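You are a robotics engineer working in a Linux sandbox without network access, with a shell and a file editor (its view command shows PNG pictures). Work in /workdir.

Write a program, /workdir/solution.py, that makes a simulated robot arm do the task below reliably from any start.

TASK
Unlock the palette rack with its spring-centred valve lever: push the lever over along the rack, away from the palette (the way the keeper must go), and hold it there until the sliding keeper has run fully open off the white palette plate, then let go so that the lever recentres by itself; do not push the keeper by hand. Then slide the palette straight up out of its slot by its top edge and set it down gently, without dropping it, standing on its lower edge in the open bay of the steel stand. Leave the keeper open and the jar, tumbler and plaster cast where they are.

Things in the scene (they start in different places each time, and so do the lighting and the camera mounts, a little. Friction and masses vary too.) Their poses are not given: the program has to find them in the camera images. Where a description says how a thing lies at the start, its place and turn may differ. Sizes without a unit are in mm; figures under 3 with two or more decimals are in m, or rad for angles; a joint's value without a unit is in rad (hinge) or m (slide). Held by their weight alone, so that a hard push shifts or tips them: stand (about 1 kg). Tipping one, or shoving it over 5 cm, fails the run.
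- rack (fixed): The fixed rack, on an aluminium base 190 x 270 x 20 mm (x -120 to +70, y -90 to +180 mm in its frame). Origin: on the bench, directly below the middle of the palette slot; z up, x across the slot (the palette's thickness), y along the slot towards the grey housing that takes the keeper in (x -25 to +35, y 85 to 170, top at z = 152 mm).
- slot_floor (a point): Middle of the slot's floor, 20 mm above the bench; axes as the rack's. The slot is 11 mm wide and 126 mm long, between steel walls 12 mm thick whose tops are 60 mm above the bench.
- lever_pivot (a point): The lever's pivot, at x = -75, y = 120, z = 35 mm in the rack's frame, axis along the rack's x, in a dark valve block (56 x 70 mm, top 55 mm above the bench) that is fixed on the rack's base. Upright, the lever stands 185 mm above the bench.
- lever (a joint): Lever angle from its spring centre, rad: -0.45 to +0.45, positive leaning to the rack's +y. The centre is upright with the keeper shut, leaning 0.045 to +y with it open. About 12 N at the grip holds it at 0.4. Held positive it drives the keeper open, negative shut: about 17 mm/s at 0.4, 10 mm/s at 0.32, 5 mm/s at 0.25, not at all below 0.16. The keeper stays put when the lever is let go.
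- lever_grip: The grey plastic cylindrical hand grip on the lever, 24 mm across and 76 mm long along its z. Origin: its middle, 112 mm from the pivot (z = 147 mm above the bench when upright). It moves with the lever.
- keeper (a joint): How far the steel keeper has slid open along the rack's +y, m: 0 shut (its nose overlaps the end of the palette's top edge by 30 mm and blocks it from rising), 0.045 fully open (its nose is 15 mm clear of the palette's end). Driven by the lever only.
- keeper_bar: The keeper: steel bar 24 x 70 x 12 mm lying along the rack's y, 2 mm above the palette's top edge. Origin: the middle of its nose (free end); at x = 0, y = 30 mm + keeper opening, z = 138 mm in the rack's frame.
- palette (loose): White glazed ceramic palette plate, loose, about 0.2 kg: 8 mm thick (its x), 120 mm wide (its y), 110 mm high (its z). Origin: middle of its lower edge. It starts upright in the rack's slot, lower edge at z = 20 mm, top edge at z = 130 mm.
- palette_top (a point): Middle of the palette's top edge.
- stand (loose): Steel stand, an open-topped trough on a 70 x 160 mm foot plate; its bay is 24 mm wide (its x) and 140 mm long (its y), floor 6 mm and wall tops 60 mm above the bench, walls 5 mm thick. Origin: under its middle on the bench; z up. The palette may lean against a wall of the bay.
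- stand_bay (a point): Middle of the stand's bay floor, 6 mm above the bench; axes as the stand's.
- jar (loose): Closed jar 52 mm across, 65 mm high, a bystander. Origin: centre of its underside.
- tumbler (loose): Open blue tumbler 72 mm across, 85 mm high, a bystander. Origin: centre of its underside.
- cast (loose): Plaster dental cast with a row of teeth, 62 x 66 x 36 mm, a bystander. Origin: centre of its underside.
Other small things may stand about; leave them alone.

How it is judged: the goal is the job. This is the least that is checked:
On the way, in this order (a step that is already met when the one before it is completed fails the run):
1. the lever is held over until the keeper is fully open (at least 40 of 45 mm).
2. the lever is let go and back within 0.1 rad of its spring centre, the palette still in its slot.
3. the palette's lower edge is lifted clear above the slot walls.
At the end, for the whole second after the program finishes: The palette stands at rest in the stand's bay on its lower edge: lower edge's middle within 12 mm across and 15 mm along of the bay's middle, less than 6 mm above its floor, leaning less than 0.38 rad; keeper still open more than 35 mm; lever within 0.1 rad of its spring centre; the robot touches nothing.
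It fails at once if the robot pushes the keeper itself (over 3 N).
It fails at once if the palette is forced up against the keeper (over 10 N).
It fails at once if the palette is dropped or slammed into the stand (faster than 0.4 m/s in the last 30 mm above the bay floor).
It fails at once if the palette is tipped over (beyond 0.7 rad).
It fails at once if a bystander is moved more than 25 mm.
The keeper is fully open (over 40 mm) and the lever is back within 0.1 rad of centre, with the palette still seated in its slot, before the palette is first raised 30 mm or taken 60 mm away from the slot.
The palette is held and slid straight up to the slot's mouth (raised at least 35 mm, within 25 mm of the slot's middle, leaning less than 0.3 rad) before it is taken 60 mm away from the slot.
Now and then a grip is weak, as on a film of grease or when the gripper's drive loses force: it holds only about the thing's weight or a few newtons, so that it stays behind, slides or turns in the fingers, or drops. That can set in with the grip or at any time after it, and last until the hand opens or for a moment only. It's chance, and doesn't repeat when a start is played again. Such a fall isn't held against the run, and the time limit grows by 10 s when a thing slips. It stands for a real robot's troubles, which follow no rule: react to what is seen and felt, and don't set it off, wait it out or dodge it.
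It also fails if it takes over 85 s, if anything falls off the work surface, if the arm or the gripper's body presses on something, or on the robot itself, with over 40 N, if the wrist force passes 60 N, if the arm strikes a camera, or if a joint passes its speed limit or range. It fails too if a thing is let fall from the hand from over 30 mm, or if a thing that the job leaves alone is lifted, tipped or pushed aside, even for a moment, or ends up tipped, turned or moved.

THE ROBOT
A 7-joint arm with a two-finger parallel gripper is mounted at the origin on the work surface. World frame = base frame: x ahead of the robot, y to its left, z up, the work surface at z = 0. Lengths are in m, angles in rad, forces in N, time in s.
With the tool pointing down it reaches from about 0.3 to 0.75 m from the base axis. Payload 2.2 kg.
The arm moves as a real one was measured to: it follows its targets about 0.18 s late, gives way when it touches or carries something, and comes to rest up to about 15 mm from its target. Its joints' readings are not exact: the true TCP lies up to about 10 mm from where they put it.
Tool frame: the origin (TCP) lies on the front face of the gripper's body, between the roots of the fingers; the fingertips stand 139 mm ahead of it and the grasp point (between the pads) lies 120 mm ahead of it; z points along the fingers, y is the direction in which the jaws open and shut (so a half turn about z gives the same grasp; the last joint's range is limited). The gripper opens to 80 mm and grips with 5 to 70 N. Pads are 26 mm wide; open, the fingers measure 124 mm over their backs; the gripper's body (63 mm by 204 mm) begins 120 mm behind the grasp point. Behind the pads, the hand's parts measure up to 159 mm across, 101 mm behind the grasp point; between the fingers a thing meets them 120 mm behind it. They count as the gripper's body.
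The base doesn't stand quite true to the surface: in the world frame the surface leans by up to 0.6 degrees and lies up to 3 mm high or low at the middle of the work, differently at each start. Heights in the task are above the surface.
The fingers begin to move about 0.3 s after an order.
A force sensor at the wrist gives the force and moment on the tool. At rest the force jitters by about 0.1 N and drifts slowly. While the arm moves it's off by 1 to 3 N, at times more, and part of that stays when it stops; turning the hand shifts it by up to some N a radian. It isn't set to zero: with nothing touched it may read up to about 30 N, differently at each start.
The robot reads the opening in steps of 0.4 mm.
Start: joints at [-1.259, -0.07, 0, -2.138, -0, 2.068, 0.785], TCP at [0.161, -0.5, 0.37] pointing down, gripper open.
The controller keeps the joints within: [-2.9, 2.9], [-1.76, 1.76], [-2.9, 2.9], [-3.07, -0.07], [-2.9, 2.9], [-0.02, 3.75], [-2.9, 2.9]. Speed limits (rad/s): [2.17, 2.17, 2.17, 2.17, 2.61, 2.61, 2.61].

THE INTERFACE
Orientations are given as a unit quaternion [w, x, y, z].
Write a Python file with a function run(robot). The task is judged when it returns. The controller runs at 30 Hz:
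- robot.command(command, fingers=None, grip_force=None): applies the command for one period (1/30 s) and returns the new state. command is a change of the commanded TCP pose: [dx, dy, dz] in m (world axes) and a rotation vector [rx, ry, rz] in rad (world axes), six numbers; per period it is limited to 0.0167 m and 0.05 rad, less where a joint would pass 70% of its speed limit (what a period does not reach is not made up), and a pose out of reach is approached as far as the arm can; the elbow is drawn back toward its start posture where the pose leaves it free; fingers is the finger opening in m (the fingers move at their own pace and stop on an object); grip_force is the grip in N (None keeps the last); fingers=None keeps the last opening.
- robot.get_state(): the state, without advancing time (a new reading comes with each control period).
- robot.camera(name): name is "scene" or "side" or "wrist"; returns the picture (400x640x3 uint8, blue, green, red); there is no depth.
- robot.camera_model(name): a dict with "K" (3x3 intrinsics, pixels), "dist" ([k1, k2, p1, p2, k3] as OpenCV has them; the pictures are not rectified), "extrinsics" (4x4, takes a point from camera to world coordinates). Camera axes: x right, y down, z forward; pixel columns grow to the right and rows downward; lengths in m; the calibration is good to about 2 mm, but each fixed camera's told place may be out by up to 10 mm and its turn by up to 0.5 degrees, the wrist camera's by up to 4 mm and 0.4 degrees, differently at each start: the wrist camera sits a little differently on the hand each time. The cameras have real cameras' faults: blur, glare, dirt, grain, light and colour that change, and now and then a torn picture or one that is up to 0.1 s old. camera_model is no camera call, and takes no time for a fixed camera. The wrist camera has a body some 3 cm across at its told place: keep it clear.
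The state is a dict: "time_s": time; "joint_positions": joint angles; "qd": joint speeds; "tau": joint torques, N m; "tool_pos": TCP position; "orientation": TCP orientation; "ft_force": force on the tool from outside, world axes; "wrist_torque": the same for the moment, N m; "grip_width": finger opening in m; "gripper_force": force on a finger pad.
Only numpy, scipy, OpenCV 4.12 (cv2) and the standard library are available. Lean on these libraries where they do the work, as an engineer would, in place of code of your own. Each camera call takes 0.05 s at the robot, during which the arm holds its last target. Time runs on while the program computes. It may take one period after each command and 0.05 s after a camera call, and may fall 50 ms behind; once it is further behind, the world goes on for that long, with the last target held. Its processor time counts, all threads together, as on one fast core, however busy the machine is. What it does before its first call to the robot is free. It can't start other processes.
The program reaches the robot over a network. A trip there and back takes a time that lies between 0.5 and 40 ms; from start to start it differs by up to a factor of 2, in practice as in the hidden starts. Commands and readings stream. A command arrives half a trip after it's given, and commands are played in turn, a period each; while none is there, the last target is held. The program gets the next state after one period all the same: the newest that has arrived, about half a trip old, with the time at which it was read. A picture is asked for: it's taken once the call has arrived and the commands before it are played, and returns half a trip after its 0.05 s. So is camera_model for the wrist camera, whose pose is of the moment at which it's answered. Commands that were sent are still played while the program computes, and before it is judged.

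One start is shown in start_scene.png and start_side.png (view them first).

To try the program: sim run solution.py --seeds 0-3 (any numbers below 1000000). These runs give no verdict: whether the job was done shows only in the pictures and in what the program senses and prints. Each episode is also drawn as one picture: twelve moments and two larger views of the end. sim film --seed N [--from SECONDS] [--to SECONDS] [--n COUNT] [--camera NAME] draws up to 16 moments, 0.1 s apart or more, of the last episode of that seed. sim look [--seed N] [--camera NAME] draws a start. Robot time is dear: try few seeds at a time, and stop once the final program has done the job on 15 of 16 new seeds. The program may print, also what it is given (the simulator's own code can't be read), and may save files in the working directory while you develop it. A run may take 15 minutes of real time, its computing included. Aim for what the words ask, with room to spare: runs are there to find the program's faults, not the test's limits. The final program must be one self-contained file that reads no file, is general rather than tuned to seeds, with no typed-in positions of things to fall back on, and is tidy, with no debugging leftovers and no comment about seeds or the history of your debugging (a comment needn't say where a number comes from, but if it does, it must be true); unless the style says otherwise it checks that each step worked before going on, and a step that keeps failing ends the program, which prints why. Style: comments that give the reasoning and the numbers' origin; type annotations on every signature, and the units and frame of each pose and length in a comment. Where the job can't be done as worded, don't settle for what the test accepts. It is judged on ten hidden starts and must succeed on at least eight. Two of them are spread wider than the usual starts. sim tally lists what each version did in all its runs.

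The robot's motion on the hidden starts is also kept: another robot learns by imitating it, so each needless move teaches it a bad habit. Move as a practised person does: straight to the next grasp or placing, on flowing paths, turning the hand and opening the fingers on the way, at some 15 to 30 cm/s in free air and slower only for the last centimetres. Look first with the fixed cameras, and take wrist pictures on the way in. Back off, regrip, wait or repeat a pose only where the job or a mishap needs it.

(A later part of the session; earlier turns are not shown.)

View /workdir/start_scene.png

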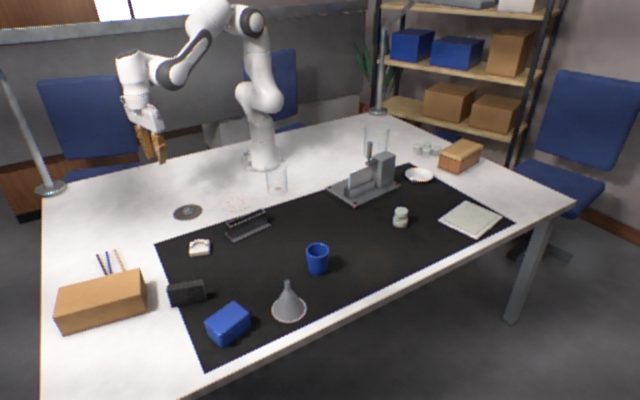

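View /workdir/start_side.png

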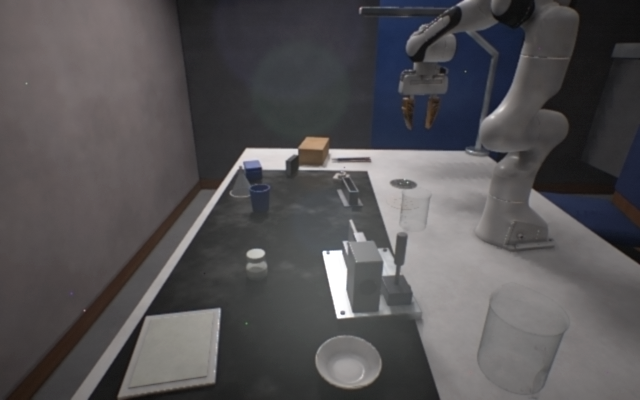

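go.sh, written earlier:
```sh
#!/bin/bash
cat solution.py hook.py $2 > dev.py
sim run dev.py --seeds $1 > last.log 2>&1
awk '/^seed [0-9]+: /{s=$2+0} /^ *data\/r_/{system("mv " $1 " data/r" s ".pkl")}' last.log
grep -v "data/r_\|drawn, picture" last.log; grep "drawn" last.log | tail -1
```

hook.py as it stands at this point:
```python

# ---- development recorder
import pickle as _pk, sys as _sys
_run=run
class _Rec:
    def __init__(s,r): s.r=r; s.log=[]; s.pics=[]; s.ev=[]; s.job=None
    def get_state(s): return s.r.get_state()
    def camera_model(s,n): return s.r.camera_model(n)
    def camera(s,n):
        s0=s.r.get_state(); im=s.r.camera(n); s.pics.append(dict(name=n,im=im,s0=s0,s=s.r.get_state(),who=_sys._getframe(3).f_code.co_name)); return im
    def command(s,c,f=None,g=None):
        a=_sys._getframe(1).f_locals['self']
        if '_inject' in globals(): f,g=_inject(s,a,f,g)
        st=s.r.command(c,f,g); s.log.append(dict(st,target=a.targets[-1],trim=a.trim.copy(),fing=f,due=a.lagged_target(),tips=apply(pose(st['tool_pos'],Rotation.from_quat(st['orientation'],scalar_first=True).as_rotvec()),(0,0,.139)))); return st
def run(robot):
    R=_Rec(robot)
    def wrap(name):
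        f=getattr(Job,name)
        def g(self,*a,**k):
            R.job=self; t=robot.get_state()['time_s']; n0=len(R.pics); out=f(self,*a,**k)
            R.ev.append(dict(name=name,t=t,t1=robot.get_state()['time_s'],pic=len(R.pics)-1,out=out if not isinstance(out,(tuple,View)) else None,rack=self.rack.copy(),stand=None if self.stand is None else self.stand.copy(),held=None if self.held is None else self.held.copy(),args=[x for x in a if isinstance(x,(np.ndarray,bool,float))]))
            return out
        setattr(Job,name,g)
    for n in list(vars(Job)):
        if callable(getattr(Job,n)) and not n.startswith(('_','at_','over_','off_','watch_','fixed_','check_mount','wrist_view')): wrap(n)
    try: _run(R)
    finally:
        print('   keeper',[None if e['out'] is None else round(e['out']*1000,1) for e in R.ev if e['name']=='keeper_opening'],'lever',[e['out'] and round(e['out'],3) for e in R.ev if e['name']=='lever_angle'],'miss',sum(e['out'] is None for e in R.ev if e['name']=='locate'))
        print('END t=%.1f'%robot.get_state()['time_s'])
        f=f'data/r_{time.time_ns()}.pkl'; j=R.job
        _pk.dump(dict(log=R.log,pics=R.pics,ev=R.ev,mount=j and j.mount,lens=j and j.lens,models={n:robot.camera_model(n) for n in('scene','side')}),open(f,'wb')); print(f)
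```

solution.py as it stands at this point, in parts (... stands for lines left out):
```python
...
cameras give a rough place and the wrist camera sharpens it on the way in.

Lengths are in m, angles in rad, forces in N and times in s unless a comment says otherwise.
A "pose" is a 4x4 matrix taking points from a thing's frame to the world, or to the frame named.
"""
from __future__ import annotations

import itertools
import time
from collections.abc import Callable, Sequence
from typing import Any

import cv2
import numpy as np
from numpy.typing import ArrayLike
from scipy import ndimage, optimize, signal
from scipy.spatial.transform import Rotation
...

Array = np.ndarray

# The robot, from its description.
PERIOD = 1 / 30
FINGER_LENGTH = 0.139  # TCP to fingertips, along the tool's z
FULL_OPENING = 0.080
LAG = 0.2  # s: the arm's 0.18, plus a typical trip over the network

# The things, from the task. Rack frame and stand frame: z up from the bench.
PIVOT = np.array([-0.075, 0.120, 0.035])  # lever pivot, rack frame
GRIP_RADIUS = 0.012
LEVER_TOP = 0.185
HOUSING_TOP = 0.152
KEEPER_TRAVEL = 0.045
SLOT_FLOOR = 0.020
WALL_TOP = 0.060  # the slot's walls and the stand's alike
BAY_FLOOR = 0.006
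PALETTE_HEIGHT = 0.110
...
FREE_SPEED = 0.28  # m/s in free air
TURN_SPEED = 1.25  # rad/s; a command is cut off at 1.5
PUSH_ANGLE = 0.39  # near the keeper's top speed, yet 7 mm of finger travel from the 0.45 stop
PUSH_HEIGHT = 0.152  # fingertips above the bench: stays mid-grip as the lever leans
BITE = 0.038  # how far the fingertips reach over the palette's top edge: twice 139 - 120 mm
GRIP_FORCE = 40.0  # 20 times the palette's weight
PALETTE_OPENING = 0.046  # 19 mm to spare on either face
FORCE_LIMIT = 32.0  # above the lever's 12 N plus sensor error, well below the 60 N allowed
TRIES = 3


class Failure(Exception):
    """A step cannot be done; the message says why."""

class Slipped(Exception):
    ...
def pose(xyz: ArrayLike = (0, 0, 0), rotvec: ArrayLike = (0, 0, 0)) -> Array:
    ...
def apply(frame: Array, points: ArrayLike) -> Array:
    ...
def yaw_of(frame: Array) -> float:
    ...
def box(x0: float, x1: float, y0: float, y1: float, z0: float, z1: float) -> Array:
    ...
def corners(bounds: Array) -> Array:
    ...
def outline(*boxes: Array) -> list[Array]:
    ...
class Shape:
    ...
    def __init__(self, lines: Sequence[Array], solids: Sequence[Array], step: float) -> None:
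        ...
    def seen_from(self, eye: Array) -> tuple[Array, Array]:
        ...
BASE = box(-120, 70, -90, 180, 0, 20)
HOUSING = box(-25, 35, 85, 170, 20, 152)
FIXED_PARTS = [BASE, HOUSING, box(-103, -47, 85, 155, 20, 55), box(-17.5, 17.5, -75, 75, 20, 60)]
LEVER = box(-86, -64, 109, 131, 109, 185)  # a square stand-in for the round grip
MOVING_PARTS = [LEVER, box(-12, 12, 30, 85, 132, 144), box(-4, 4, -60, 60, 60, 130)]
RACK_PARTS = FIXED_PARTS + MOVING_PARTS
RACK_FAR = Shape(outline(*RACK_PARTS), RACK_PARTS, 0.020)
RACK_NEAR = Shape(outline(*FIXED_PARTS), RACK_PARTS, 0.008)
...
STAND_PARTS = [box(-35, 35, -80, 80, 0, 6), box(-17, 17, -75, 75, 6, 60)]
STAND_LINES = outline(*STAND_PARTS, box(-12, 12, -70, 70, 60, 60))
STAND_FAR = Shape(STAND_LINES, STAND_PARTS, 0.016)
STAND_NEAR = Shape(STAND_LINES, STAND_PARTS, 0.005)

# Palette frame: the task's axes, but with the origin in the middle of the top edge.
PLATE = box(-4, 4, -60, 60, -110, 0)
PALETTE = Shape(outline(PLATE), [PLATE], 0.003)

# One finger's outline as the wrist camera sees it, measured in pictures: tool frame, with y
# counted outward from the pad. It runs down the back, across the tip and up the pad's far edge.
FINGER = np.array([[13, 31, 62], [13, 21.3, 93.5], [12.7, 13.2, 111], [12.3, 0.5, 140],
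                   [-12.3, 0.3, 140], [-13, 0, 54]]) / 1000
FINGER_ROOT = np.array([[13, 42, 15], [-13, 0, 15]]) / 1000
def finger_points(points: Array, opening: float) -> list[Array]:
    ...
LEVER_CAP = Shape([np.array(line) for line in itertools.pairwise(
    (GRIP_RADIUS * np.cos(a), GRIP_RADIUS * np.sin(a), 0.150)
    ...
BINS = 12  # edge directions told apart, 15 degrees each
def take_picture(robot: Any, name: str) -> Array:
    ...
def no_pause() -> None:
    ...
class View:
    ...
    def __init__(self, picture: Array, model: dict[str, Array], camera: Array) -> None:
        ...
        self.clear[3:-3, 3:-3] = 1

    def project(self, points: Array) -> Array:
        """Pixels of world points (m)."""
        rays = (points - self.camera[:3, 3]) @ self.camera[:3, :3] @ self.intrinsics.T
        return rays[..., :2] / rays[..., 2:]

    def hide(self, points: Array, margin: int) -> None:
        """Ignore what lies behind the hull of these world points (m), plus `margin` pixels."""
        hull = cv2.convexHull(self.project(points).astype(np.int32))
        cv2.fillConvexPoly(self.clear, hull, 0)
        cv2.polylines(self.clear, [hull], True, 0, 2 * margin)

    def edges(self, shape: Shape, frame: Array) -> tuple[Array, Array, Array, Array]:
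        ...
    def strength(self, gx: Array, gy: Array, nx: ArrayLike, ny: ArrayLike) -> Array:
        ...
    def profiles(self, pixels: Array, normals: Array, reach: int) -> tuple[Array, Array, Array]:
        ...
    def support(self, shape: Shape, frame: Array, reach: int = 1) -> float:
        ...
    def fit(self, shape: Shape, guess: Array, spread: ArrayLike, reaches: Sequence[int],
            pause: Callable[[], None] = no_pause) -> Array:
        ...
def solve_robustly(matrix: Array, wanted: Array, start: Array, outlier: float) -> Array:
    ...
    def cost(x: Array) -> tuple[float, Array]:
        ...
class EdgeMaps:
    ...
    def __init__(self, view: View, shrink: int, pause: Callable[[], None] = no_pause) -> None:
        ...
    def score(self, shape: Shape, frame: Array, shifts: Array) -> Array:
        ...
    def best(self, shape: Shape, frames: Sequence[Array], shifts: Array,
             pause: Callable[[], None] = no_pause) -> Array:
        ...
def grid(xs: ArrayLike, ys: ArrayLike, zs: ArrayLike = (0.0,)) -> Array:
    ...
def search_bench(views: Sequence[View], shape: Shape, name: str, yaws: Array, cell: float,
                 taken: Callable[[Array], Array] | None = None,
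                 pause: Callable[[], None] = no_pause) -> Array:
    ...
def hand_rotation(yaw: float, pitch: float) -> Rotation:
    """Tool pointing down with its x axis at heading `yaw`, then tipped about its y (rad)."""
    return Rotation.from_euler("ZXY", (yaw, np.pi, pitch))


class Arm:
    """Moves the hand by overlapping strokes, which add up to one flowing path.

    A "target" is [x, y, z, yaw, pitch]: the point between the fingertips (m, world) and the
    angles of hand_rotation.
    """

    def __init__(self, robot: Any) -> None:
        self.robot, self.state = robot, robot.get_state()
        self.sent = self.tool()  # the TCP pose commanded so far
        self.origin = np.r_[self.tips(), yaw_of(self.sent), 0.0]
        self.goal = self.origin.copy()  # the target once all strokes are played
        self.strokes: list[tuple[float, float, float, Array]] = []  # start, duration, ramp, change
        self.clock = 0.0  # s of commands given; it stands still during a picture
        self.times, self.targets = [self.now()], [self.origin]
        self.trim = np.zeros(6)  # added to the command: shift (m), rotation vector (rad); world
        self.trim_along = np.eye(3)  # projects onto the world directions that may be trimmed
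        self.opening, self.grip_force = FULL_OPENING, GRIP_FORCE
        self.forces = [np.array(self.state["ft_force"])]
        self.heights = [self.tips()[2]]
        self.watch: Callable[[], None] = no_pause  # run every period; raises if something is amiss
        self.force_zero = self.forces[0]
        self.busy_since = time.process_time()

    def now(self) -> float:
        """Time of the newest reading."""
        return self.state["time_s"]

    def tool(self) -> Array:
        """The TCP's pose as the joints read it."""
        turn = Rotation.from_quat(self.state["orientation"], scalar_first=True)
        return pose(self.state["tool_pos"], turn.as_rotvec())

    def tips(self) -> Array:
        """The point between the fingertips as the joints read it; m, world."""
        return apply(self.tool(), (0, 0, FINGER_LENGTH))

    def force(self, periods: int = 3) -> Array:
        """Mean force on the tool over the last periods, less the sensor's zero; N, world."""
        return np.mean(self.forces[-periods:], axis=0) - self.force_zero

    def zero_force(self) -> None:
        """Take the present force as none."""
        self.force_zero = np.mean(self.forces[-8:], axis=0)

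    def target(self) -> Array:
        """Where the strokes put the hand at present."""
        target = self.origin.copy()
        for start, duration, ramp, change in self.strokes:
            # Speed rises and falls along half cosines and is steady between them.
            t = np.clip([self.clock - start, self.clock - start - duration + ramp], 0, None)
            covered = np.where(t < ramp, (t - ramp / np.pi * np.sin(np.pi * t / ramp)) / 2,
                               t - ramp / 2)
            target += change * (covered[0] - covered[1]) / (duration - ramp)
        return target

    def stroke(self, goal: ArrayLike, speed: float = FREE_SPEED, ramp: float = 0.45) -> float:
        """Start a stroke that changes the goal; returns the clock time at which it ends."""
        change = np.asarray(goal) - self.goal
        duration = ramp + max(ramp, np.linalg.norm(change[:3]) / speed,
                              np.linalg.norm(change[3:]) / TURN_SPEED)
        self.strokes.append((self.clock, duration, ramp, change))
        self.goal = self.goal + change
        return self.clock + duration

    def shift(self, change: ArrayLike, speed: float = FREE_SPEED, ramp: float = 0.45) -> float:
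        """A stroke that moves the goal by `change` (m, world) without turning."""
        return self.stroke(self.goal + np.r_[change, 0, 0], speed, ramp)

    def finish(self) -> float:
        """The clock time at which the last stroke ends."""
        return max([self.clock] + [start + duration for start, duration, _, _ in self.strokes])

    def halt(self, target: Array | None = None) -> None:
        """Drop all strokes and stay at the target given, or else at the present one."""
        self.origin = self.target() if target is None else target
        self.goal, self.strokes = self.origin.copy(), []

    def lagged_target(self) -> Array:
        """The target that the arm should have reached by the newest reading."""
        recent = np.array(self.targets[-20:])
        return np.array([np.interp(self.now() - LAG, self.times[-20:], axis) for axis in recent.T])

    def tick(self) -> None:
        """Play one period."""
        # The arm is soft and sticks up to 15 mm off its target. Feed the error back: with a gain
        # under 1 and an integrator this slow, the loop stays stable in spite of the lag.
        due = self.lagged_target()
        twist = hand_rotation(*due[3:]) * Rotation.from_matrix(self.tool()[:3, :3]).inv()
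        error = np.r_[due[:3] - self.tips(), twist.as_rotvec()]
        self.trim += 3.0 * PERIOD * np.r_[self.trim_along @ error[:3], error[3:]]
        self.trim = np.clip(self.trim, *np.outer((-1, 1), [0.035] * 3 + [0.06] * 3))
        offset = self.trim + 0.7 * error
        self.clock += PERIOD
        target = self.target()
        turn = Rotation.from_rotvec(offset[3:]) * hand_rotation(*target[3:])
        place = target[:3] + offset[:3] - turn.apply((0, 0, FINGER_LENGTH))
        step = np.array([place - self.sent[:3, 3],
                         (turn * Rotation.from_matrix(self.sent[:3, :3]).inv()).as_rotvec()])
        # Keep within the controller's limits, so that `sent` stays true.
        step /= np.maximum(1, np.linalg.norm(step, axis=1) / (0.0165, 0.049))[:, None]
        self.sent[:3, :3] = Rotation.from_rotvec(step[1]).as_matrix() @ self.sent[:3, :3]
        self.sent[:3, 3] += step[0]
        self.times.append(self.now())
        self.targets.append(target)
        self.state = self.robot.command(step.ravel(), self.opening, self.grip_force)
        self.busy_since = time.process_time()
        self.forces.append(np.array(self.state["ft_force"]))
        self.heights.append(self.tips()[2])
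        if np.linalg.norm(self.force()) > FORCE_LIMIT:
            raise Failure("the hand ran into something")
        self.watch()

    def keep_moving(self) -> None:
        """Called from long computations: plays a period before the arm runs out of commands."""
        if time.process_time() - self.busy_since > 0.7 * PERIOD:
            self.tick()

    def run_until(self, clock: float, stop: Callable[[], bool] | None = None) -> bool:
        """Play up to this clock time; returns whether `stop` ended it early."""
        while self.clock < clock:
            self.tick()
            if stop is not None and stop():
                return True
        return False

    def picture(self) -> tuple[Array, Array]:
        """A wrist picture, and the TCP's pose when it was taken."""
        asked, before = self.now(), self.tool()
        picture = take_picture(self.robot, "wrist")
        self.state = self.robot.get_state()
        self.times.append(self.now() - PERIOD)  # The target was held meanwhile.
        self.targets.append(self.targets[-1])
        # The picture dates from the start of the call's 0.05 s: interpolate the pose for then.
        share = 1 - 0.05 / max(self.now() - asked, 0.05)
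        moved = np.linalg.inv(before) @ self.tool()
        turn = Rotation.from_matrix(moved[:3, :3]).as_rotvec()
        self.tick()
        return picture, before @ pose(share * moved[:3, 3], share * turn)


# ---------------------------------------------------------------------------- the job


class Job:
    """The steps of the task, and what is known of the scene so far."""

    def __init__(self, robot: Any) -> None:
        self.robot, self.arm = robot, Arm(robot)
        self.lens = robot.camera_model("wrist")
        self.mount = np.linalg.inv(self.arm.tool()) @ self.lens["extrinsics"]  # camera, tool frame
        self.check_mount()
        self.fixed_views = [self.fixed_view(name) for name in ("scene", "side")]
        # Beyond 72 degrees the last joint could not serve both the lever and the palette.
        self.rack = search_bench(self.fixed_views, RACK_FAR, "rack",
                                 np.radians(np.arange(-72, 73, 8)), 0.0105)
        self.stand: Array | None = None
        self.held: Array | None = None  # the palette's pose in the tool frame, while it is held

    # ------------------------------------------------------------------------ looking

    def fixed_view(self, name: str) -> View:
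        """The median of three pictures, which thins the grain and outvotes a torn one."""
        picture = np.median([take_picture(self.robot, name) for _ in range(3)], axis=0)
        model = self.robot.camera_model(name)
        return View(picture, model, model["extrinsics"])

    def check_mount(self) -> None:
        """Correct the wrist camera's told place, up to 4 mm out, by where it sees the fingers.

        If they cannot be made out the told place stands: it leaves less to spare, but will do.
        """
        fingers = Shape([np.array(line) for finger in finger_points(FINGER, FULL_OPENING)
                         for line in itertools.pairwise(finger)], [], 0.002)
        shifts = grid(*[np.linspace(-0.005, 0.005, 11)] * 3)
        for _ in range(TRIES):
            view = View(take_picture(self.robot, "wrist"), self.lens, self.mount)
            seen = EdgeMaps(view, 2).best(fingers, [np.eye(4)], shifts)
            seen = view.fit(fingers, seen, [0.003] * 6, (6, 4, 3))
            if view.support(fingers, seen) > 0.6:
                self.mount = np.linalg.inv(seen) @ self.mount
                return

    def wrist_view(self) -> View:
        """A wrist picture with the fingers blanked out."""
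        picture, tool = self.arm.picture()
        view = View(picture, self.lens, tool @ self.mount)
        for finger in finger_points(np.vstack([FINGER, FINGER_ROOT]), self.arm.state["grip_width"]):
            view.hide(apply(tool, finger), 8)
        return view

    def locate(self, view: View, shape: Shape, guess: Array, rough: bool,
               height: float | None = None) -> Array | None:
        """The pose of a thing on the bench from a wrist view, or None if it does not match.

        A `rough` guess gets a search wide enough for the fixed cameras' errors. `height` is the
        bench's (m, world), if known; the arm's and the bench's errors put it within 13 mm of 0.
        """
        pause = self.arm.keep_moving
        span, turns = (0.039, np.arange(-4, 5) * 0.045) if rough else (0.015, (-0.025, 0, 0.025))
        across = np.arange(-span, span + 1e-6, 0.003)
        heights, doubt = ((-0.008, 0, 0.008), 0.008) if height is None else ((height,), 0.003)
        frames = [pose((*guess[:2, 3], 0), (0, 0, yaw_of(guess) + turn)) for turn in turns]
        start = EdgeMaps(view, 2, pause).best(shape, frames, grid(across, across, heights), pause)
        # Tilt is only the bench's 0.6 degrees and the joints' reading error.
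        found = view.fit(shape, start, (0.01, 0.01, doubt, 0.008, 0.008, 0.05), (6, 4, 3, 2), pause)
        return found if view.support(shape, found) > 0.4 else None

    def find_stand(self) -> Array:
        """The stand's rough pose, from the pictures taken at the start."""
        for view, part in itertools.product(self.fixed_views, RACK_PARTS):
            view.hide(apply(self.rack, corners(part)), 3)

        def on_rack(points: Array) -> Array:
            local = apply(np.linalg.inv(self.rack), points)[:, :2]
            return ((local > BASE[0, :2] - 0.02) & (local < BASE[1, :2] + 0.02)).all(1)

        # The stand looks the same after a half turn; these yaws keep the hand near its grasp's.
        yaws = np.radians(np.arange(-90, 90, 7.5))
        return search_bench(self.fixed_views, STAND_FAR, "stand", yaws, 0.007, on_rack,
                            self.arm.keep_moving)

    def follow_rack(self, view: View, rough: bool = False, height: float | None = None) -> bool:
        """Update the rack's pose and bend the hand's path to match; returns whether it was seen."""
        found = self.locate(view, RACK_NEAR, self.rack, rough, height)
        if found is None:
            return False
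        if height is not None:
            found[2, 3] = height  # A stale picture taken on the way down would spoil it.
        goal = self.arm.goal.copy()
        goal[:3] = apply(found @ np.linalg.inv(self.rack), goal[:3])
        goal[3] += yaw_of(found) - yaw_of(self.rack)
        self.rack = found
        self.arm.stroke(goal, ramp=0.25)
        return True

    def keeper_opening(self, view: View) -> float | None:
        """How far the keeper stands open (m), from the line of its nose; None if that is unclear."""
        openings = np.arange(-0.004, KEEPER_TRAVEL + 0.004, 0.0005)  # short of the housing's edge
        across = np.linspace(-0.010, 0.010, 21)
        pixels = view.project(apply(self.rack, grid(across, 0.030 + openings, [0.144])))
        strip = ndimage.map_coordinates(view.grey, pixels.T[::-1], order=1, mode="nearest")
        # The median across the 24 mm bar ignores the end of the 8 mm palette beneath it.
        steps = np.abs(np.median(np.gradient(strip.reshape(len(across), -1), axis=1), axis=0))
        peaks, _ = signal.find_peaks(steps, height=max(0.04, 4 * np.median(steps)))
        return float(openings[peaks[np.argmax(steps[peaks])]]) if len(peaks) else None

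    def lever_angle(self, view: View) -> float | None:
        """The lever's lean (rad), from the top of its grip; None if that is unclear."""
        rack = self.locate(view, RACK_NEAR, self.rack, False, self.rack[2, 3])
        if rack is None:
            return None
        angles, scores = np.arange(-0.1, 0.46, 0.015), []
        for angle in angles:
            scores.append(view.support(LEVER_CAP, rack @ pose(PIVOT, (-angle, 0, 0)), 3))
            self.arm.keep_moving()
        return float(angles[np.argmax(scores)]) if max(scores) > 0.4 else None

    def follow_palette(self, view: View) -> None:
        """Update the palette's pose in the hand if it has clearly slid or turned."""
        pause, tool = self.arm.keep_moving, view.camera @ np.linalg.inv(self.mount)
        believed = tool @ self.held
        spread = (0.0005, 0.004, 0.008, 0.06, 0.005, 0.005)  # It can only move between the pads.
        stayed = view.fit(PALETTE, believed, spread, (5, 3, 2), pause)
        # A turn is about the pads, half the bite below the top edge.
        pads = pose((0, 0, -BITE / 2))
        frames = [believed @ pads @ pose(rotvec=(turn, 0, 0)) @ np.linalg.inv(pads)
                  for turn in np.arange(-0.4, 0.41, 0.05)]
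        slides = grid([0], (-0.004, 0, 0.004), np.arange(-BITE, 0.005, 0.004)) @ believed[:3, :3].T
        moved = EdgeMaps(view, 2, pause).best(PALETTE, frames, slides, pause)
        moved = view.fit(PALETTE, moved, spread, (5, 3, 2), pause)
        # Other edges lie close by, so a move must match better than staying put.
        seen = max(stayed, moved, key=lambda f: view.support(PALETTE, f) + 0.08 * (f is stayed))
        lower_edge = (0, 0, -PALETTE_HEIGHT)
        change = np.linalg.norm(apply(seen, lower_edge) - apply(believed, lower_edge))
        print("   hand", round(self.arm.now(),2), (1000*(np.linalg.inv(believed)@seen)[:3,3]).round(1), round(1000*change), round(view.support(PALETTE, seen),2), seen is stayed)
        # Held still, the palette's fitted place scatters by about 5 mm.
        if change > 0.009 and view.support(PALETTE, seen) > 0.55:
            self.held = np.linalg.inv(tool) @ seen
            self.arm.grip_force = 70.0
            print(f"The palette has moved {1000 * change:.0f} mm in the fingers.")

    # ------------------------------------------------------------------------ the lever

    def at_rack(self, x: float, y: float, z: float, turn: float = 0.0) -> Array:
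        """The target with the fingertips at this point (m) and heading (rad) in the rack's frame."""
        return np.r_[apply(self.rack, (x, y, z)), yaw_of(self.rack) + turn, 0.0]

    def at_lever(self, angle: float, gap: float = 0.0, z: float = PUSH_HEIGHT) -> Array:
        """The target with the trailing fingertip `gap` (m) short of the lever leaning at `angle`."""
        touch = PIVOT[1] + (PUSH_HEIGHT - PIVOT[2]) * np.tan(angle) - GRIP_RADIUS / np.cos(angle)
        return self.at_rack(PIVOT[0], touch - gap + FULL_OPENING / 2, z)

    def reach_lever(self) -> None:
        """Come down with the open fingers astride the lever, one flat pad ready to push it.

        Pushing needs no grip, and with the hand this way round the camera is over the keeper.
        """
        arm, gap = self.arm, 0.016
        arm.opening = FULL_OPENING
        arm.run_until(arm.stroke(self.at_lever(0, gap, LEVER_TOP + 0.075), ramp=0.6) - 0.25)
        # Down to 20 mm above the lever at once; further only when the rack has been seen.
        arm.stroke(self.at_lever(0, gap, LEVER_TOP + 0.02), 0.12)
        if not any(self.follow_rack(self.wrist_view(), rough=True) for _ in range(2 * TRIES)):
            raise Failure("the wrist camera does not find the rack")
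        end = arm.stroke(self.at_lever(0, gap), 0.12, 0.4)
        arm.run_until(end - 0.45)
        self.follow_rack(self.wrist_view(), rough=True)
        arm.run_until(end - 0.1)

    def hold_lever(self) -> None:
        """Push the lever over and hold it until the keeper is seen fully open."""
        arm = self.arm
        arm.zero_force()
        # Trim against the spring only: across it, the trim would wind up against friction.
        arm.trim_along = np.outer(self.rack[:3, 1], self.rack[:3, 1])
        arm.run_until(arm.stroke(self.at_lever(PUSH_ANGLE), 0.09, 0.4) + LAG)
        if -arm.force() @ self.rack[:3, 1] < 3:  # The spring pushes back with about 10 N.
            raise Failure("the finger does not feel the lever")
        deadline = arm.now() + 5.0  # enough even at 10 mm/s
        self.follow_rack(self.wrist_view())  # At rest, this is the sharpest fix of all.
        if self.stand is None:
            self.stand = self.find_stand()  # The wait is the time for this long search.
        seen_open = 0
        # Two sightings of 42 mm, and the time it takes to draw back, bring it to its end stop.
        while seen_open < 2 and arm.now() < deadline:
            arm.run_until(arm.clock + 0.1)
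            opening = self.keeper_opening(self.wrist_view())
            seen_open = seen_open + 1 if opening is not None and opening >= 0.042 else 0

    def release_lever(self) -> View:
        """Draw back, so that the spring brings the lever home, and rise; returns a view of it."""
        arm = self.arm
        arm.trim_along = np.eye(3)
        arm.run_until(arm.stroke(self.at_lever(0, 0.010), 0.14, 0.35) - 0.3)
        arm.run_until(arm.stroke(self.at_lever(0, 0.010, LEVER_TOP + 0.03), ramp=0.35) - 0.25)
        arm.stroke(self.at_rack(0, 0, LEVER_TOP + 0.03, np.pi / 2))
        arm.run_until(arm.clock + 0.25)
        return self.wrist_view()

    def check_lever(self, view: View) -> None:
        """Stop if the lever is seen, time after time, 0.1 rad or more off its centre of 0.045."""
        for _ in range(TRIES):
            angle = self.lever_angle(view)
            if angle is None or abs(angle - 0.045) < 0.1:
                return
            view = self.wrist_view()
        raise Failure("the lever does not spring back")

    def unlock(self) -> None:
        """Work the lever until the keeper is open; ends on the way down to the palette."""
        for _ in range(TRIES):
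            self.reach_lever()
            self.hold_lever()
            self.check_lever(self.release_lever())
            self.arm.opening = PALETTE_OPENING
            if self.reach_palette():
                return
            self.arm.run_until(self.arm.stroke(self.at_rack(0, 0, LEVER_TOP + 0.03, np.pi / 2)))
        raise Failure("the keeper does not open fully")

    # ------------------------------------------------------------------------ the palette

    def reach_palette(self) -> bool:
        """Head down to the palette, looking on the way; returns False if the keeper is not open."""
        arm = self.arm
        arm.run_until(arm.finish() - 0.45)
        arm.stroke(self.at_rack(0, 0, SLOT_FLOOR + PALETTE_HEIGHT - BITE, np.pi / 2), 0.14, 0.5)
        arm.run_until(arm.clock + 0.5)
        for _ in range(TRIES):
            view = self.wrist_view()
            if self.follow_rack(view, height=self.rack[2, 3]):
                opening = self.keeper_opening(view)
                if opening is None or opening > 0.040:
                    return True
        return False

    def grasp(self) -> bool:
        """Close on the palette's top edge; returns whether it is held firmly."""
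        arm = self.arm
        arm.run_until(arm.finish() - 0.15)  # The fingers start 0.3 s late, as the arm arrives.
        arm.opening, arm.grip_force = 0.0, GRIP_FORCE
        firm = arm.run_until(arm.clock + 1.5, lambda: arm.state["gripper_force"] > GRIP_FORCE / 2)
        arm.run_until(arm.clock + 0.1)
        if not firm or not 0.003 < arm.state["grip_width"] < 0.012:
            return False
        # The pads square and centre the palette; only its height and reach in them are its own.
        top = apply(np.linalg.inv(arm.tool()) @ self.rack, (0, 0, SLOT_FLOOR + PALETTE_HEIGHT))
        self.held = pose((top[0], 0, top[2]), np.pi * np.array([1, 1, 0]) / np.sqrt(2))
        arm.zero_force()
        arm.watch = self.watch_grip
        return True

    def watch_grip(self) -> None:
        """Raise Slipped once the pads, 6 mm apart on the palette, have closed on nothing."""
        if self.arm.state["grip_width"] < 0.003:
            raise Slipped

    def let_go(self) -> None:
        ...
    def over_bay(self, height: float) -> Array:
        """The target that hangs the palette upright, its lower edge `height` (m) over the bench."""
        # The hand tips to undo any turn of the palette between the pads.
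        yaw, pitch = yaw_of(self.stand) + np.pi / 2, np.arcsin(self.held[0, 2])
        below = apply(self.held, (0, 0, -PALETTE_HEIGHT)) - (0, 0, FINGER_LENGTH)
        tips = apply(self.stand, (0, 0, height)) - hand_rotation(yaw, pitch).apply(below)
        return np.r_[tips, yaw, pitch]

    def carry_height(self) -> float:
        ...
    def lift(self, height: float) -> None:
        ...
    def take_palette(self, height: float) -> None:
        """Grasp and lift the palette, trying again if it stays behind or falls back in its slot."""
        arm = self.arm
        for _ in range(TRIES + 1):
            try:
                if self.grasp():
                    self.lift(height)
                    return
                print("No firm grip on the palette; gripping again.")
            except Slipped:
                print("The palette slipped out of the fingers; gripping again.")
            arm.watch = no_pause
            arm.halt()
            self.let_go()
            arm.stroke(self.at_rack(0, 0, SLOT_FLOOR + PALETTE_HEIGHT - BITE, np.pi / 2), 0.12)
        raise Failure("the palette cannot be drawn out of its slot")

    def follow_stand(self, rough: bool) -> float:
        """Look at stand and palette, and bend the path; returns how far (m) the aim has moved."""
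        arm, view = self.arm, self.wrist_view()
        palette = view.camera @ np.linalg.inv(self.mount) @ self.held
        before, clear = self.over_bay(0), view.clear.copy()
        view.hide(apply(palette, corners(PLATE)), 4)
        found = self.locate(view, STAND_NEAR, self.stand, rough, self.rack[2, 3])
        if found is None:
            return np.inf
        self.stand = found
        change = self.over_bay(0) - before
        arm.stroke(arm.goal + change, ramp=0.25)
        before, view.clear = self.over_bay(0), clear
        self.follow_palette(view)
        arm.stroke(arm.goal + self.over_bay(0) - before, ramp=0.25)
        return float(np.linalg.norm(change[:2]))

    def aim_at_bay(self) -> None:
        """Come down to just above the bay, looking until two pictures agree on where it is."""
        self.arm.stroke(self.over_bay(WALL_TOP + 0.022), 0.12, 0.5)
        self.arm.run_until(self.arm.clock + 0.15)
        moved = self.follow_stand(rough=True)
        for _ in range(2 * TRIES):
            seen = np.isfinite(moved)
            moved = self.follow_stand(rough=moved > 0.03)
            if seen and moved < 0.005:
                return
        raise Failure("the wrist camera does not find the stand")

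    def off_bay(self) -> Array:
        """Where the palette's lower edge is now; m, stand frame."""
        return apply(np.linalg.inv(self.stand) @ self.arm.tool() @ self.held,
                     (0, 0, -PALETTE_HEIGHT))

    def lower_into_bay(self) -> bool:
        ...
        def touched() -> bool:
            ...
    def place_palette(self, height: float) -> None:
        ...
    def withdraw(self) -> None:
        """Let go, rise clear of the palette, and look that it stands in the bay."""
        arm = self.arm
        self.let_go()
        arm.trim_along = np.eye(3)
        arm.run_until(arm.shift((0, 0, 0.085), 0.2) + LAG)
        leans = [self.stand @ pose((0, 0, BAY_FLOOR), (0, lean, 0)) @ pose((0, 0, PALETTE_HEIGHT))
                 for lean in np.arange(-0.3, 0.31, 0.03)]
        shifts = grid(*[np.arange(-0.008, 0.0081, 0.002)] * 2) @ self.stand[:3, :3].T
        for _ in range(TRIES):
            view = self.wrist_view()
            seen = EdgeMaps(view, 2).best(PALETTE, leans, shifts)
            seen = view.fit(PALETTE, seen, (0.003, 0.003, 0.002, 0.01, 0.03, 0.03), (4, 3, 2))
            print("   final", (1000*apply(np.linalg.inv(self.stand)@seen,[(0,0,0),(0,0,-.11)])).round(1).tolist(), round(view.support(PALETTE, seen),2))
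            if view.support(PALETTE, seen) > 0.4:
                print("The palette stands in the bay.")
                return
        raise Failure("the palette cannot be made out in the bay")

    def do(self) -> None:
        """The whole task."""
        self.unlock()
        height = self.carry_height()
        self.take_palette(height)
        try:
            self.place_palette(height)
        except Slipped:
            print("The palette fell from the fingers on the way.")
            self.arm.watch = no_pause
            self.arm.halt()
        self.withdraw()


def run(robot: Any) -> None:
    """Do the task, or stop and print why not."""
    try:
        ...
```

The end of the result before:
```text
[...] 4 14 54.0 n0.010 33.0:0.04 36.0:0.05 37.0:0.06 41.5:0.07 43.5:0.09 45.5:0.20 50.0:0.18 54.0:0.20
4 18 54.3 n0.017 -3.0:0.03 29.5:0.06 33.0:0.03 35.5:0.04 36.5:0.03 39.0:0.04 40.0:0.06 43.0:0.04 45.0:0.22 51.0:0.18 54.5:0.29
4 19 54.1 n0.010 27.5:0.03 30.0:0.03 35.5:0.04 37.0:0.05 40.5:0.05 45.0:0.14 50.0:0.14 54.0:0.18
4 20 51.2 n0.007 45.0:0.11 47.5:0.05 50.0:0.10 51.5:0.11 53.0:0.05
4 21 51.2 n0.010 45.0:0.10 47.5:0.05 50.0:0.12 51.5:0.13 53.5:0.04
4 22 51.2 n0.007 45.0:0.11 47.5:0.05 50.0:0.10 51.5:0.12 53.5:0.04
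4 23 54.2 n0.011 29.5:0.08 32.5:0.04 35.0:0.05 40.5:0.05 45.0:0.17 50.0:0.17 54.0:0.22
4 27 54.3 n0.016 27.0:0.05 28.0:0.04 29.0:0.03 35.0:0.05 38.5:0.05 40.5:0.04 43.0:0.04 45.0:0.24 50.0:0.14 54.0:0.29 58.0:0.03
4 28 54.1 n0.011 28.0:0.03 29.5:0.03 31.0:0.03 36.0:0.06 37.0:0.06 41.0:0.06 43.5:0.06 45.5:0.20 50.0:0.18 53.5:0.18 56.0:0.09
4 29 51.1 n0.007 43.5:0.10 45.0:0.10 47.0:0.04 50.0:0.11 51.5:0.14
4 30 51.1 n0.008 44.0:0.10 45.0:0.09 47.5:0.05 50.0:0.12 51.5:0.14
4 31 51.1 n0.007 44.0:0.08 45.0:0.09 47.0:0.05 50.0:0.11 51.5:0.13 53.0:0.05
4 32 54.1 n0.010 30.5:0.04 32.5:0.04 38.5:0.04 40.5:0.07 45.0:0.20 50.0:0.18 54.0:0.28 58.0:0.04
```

```bash
cd /workdir; cat > ed.py <<'E'
s=open('solution.py').read()
def rep(a,b):
    global s
    assert s.count(a)==1,(s.count(a),a)
    s=s.replace(a,b)
def between(a,b,new):
    global s
    i=s.index(a); j=s.index(b,i) if b else len(s)
    s=s[:i]+new+s[j:]
def save(): open('solution.py','w').write(s)
E
python3 - <<'E'
from ed import *
rep("LAG = 0.2  # s: the arm's 0.18, plus a typical trip over the network","LAG = 0.21  # from command to reading, measured: the arm's 0.18 s plus network and sampling")
rep("offset = self.trim + 0.7 * error","offset = self.trim + 0.35 * error")
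rep("""Feed the error back: with a gain
        # under 1 and an integrator this slow, the loop stays stable in spite of the lag.""","""Feed the error back, with gains
        # that leave the measured response (0.1 s delay, 10 rad/s) a gain margin of about 2.5.""")
rep('''    def hide(self, points''','''    def brightness(self, points: Array) -> Array:
        """Square root of the grey level at world points (m)."""
        return ndimage.map_coordinates(self.grey, self.project(points).T[::-1], order=1,
                                       mode="nearest")

    def hide(self, points''')
between("    def keeper_opening","    def follow_palette",'''    def keeper_opening(self, view: View, rack: Array) -> float | None:
        """How far the keeper stands open (m), from the line of its nose; None if that is unclear.

        The view must be from the housing's side: from the other, the slot's end mimics the nose.
        """
        # Stop short of the housing's edge, whose bevel begins where 47.5 mm would be.
        openings = np.arange(-0.004, KEEPER_TRAVEL + 0.002, 0.0005)
        across = np.linspace(-0.010, 0.010, 21)
        strip = view.brightness(apply(rack, grid(across, 0.030 + openings, [0.144])))
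        # The median across the 24 mm bar ignores the end of the 8 mm palette beneath it.
        steps = np.abs(np.median(np.gradient(strip.reshape(len(across), -1), axis=1), axis=0))
        # The first strong step is the cautious choice: it can only read too little.
        peaks, _ = signal.find_peaks(steps, height=max(0.05, 0.6 * steps[:-2].max()))
        return float(openings[peaks[0]]) if len(peaks) else None

    def lever_angle(self, view: View, rack: Array) -> float | None:
        """The lever's lean (rad), from the top of its grip; None if that is unclear."""
        angles, scores = np.arange(-0.1, 0.46, 0.015), []
        for angle in angles:
            scores.append(view.support(LEVER_CAP, rack @ pose(PIVOT, (-angle, 0, 0)), 3))
            self.arm.keep_moving()
        return float(angles[np.argmax(scores)]) if max(scores) > 0.4 else None

''')
rep('''    def follow_palette(self, view: View) -> None:
        """Update the palette's pose in the hand if it has clearly slid or turned."""''','''    def follow_palette(self, view: View) -> bool:
        """Returns whether the palette has clearly slid or turned in the hand, and notes how."""''')
between("        lower_edge = (0, 0, -PALETTE_HEIGHT)","    # ------------------------------------------------------------------------ the lever",'''        _, along, up = apply(np.linalg.inv(believed) @ seen, LOWER_EDGE) - LOWER_EDGE
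        print("   hand", round(self.arm.now(),2), round(1000*along), round(1000*up), round(view.support(PALETTE, seen),2), seen is stayed)
        # Held still, its lower edge is seen up to 5 mm to either end, and up to 7 mm too high.
        if view.support(PALETTE, seen) < 0.55 or (abs(along) < 0.008 and up > -0.006):
            return False
        print(f"The palette has slid {-1000 * up:.0f} mm down and {1000 * along:.0f} mm along.")
        self.held = np.linalg.inv(tool) @ seen
        self.arm.grip_force = 70.0  # all the gripper has
        return True

''')
rep("PALETTE = Shape(","LOWER_EDGE = np.array([0, 0, -PALETTE_HEIGHT])\nPALETTE = Shape(")
rep('''    def hold_lever(self) -> None:
        """Push the lever over and hold it until the keeper is seen fully open."""''','''    def hold_lever(self) -> bool:
        """Push the lever over and hold it; returns whether the keeper was seen to open fully."""''')
between("        seen_open = 0","    # ------------------------------------------------------------------------ the palette",'''        # After two sightings of 40 mm, the time it takes to draw back is enough for the last 5.
        seen_open = 0
        while seen_open < 2 and arm.now() < deadline:
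            arm.run_until(arm.clock + 0.1)
            opening = self.keeper_opening(self.wrist_view(), self.rack)
            seen_open = seen_open + 1 if opening is not None and opening >= 0.040 else 0
        return seen_open == 2

    def release_lever(self) -> float | None:
        """Draw back, so that the spring brings the lever home, and set off for the palette.

        Checks the lever in passing; returns the keeper's opening (m), if that can be seen too.
        """
        arm, clear = self.arm, LEVER_TOP + 0.03
        arm.trim_along = np.eye(3)
        arm.run_until(arm.stroke(self.at_lever(0, 0.010), 0.14, 0.35) - 0.3)
        arm.run_until(arm.stroke(self.at_lever(0, 0.010, clear), ramp=0.4) - 0.3)
        arm.stroke(self.at_rack(0, 0, clear, np.pi / 2))
        arm.run_until(arm.clock + 0.25)
        for _ in range(TRIES):
            view = self.wrist_view()
            rack = self.locate(view, RACK_NEAR, self.rack, False, self.rack[2, 3])
            if rack is None:
                continue
            angle = self.lever_angle(view, rack)
            if angle is None or abs(angle - 0.045) < 0.1:  # 0.045: its centre with the keeper open
                return self.keeper_opening(view, rack)
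        raise Failure("the lever is not seen to spring back")

    def unlock(self) -> None:
        """Work the lever until the keeper is open; ends on the way to the palette."""
        for _ in range(TRIES):
            self.reach_lever()
            seen_open = self.hold_lever()
            opening = self.release_lever()
            # Fully open reads 41.5 to 45.5 mm. If unclear, the hold has lasted its full time.
            if seen_open or opening is None or opening >= 0.040:
                return
            print("The keeper is not fully open; working the lever again.")
        raise Failure("the keeper does not open fully")

''')
between("    def reach_palette","    def grasp",'''    def at_palette(self) -> Array:
        """The target for grasping the palette in its slot, by the middle of its top edge."""
        return self.at_rack(0, 0, SLOT_FLOOR + PALETTE_HEIGHT - BITE, np.pi / 2)

    def reach_palette(self) -> None:
        """Head down astride the palette, looking on the way."""
        arm = self.arm
        arm.opening = PALETTE_OPENING
        arm.run_until(arm.finish() - 0.45)
        arm.stroke(self.at_palette(), 0.14, 0.5)
        arm.run_until(arm.clock + 0.5)
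        # Turning the hand shifts the joints' errors by some 3 mm; a miss here costs only that.
        self.follow_rack(self.wrist_view(), height=self.rack[2, 3])

''')
rep("apply(self.held, (0, 0, -PALETTE_HEIGHT))","apply(self.held, LOWER_EDGE)")
rep("""self.arm.tool() @ self.held,
                     (0, 0, -PALETTE_HEIGHT))""","self.arm.tool() @ self.held, LOWER_EDGE)")
between("    def lift(","    def follow_stand",'''    def lift(self, height: float) -> bool:
        """Slide the palette straight up until its lower edge nears `height` (m over the bench).

        Returns False, with the palette still in its slot, if the grip is seen to give way.
        """
        arm, up, first = self.arm, self.rack[:3, 2], 0.036  # the slot is 40 mm deep
        # Gently while in the slot: it may rub, and this is where a poor grip can still be mended.
        end = arm.shift(first * up, 0.06, 0.4)
        arm.run_until(end - 0.4)
        view = self.wrist_view()
        if self.follow_palette(view) or arm.state["gripper_force"] < GRIP_FORCE / 2:
            return False
        arm.run_until(arm.shift((height - SLOT_FLOOR - first) * up, 0.2) - 0.45)
        return True

    def take_palette(self, height: float) -> None:
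        """Grasp the palette and lift it to `height` (m), gripping afresh if the grip is weak."""
        arm = self.arm
        for _ in range(TRIES + 1):
            with contextlib.suppress(Slipped):
                if self.grasp() and self.lift(height):
                    return
            print("The grip did not hold; gripping again.")
            arm.watch = no_pause
            if arm.state["grip_width"] > EMPTY and self.held is not None:
                # Seat the palette before letting go of it.
                arm.halt()
                seated = arm.goal[2] - self.lower_edge(self.rack, arm.goal)[2] + SLOT_FLOOR
                arm.run_until(arm.shift((0, 0, seated - arm.goal[2]), 0.06, 0.3) + LAG)
                self.let_go()
            else:
                arm.halt()
                self.let_go()
            arm.stroke(self.at_palette(), 0.12)
        raise Failure("the palette cannot be drawn out of its slot")

''')
rep("""                arm.halt()
                seated = arm.goal[2] - self.lower_edge(self.rack, arm.goal)[2] + SLOT_FLOOR
                arm.run_until(arm.shift((0, 0, seated - arm.goal[2]), 0.06, 0.3) + LAG)
                self.let_go()
            else:
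                arm.halt()
                self.let_go()
""","""                slid = self.held[2, 3] - (FINGER_LENGTH - BITE)
                arm.run_until(arm.stroke(self.at_palette() + (0, 0, slid, 0, 0), 0.06, 0.3))
            else:
                arm.halt()
            self.let_go()
""")
rep("import itertools","import contextlib\nimport itertools")
rep('''if self.arm.state["grip_width"] < 0.003:''','''if self.arm.state["grip_width"] < EMPTY:''')
rep('''not 0.003 < arm.state''','''not EMPTY < arm.state''')
rep('''"""Raise Slipped once the pads, 6 mm apart on the palette, have closed on nothing."""''','''"""Raise Slipped once the pads have closed on nothing."""''')
rep("FORCE_LIMIT =","EMPTY = 0.003  # half the 6 mm that the opening reads with the palette squeezed\nFORCE_LIMIT =")
between("        self.arm.stroke(self.over_bay(WALL_TOP","        for _ in range(2 * TRIES):\n            seen",'''        end = self.arm.stroke(self.over_bay(WALL_TOP + 0.022), 0.13, 0.5)
        self.arm.run_until(self.arm.clock + 0.15)
        moved = self.follow_stand(rough=True)
        self.arm.run_until(end - 0.7)  # A later picture is a nearer one.
''')
between("        arm.run_until(arm.shift((0, 0, 0.085)","    def do(self",'''        arm.run_until(arm.shift((0, 0, 0.080), 0.2, 0.5) + LAG)
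        # The scene camera sees the palette's face, where at the start it saw over the empty stand.
        before, after = self.fixed_views[0], self.fixed_view("scene")
        face = apply(self.stand, grid([0], np.linspace(-0.04, 0.04, 9), (0.08, 0.09, 0.10)))
        exposure = np.median(before.grey / after.grey)
        print("   final", np.median(np.abs(exposure * after.brightness(face) - before.brightness(face))))
        if np.median(np.abs(exposure * after.brightness(face) - before.brightness(face))) < 0.6:
            raise Failure("the palette is not seen standing in the bay")
        print("The palette stands in the bay.")

''')
rep("""        height = self.carry_height()
""","""        self.reach_palette()
        height = self.carry_height()
""")
save()
E
sed -i "s/due=a.lagged_target()/due=np.array([np.interp(st['time_s']-LAG,a.times[-20:],x) for x in np.array(a.targets[-20:]).T])/" hook.py
./go.sh 4-9
```

```text
seed 4: ran (28.13 s, 0.66 s of it while the program computed)
  peaks (forces smoothed over 0.04 s; joint_speed as a share of its limit): {'wrist_N': 9.41, 'joint_speed': 0.58}
  printed:
       hand 15.35 0 -2 0.71 True
    The grip did not hold; gripping again.
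       hand 19.22 0 2 0.69 True
       hand 22.25 0 4 0.82 True
       hand 22.78 -1 4 0.87 True
       landed [1.2 1.6 6.6] [-0.1  0.7  4.4]
       final 0.68686867
    The palette stands in the bay.
       keeper [40.0, 42.0, 45.0, 45.5] lever [0.035] miss 0
    END t=26.8
seed 5: ran (22.03 s, 0.6 s of it while the program computed)
  peaks (forces smoothed over 0.04 s; joint_speed as a share of its limit): {'wrist_N': 11.4, 'joint_speed': 0.56}
  printed:
       hand 13.41 0 4 0.85 True
       hand 16.27 0 5 0.87 True
       hand 16.83 0 5 0.87 True
       landed [ 2.1 -0.1  8.1] [-2.1 -0.3  4.4]
       final 0.52334976
    Stopped: the palette is not seen standing in the bay.
       keeper [40.0, 42.5, 44.5, 45.0] lever [0.05] miss 0
    END t=20.7
seed 6: ran (23.25 s, 0.53 s of it while the program computed)
  peaks (forces smoothed over 0.04 s; joint_speed as a share of its limit): {'wrist_N': 9.9, 'joint_speed': 0.6}
  printed:
       hand 14.89 1 1 0.56 True
       hand 17.27 -1 3 0.6 True
       hand 17.8 -1 3 0.63 True
       landed [1.6 1.5 5. ] [-1.3  1.3  4.9]
       final 2.1264815
    The palette stands in the bay.
       keeper [33.5, 36.5, 39.5, 42.0, 44.5, 45.5] lever [0.05] miss 0
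    END t=21.9
seed 7: ran (23.32 s, 0.98 s of it while the program computed)
  peaks (forces smoothed over 0.04 s; joint_speed as a share of its limit): {'wrist_N': 10.01, 'joint_speed': 0.58}
  printed:
       hand 14.42 -2 4 0.68 True
       hand 17.57 0 5 0.82 True
       hand 18.41 0 6 0.77 True
       landed [ 1.5 -0.2  8.2] [-0.6 -0.7  3.9]
       final 6.002593
    The palette stands in the bay.
       keeper [28.0, 29.5, 32.0, 35.0, 39.0, 41.5, 43.5, 43.5] lever [0.05] miss 0
    END t=22.0
seed 8: ran (24.12 s, 0.85 s of it while the program computed)
  peaks (forces smoothed over 0.04 s; joint_speed as a share of its limit): {'wrist_N': 9.41, 'joint_speed': 0.59}
  printed:
       hand 15.7 -1 -1 0.7 True
       hand 18.43 -1 4 0.83 True
       hand 18.93 -1 4 0.76 True
       landed [2.  1.  5.8] [-0.1  0.6  3.8]
       final 3.9930472
    The palette stands in the bay.
       keeper [28.5, 31.0, 33.5, 35.5, 38.0, 40.0, 42.5, 44.0, 44.5] lever [0.05] miss 0
    END t=22.8
seed 9: ran (21.89 s, 0.72 s of it while the program computed)
  peaks (forces smoothed over 0.04 s; joint_speed as a share of its limit): {'wrist_N': 10.1, 'joint_speed': 0.58}
  printed:
       hand 13.76 0 8 0.69 True
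       hand 15.93 -3 7 0.83 True
       hand 16.52 2 6 0.69 True
       landed [ 0.7 -1.5  5.3] [-0.9 -0.   4.4]
       final 1.8449984
    The palette stands in the bay.
       keeper [39.0, 41.5, 44.0, 45.5] lever [0.05] miss 0
    END t=20.5
6 run
seed 9 drawn, picture: /workdir/pics/film_33_9.png
```

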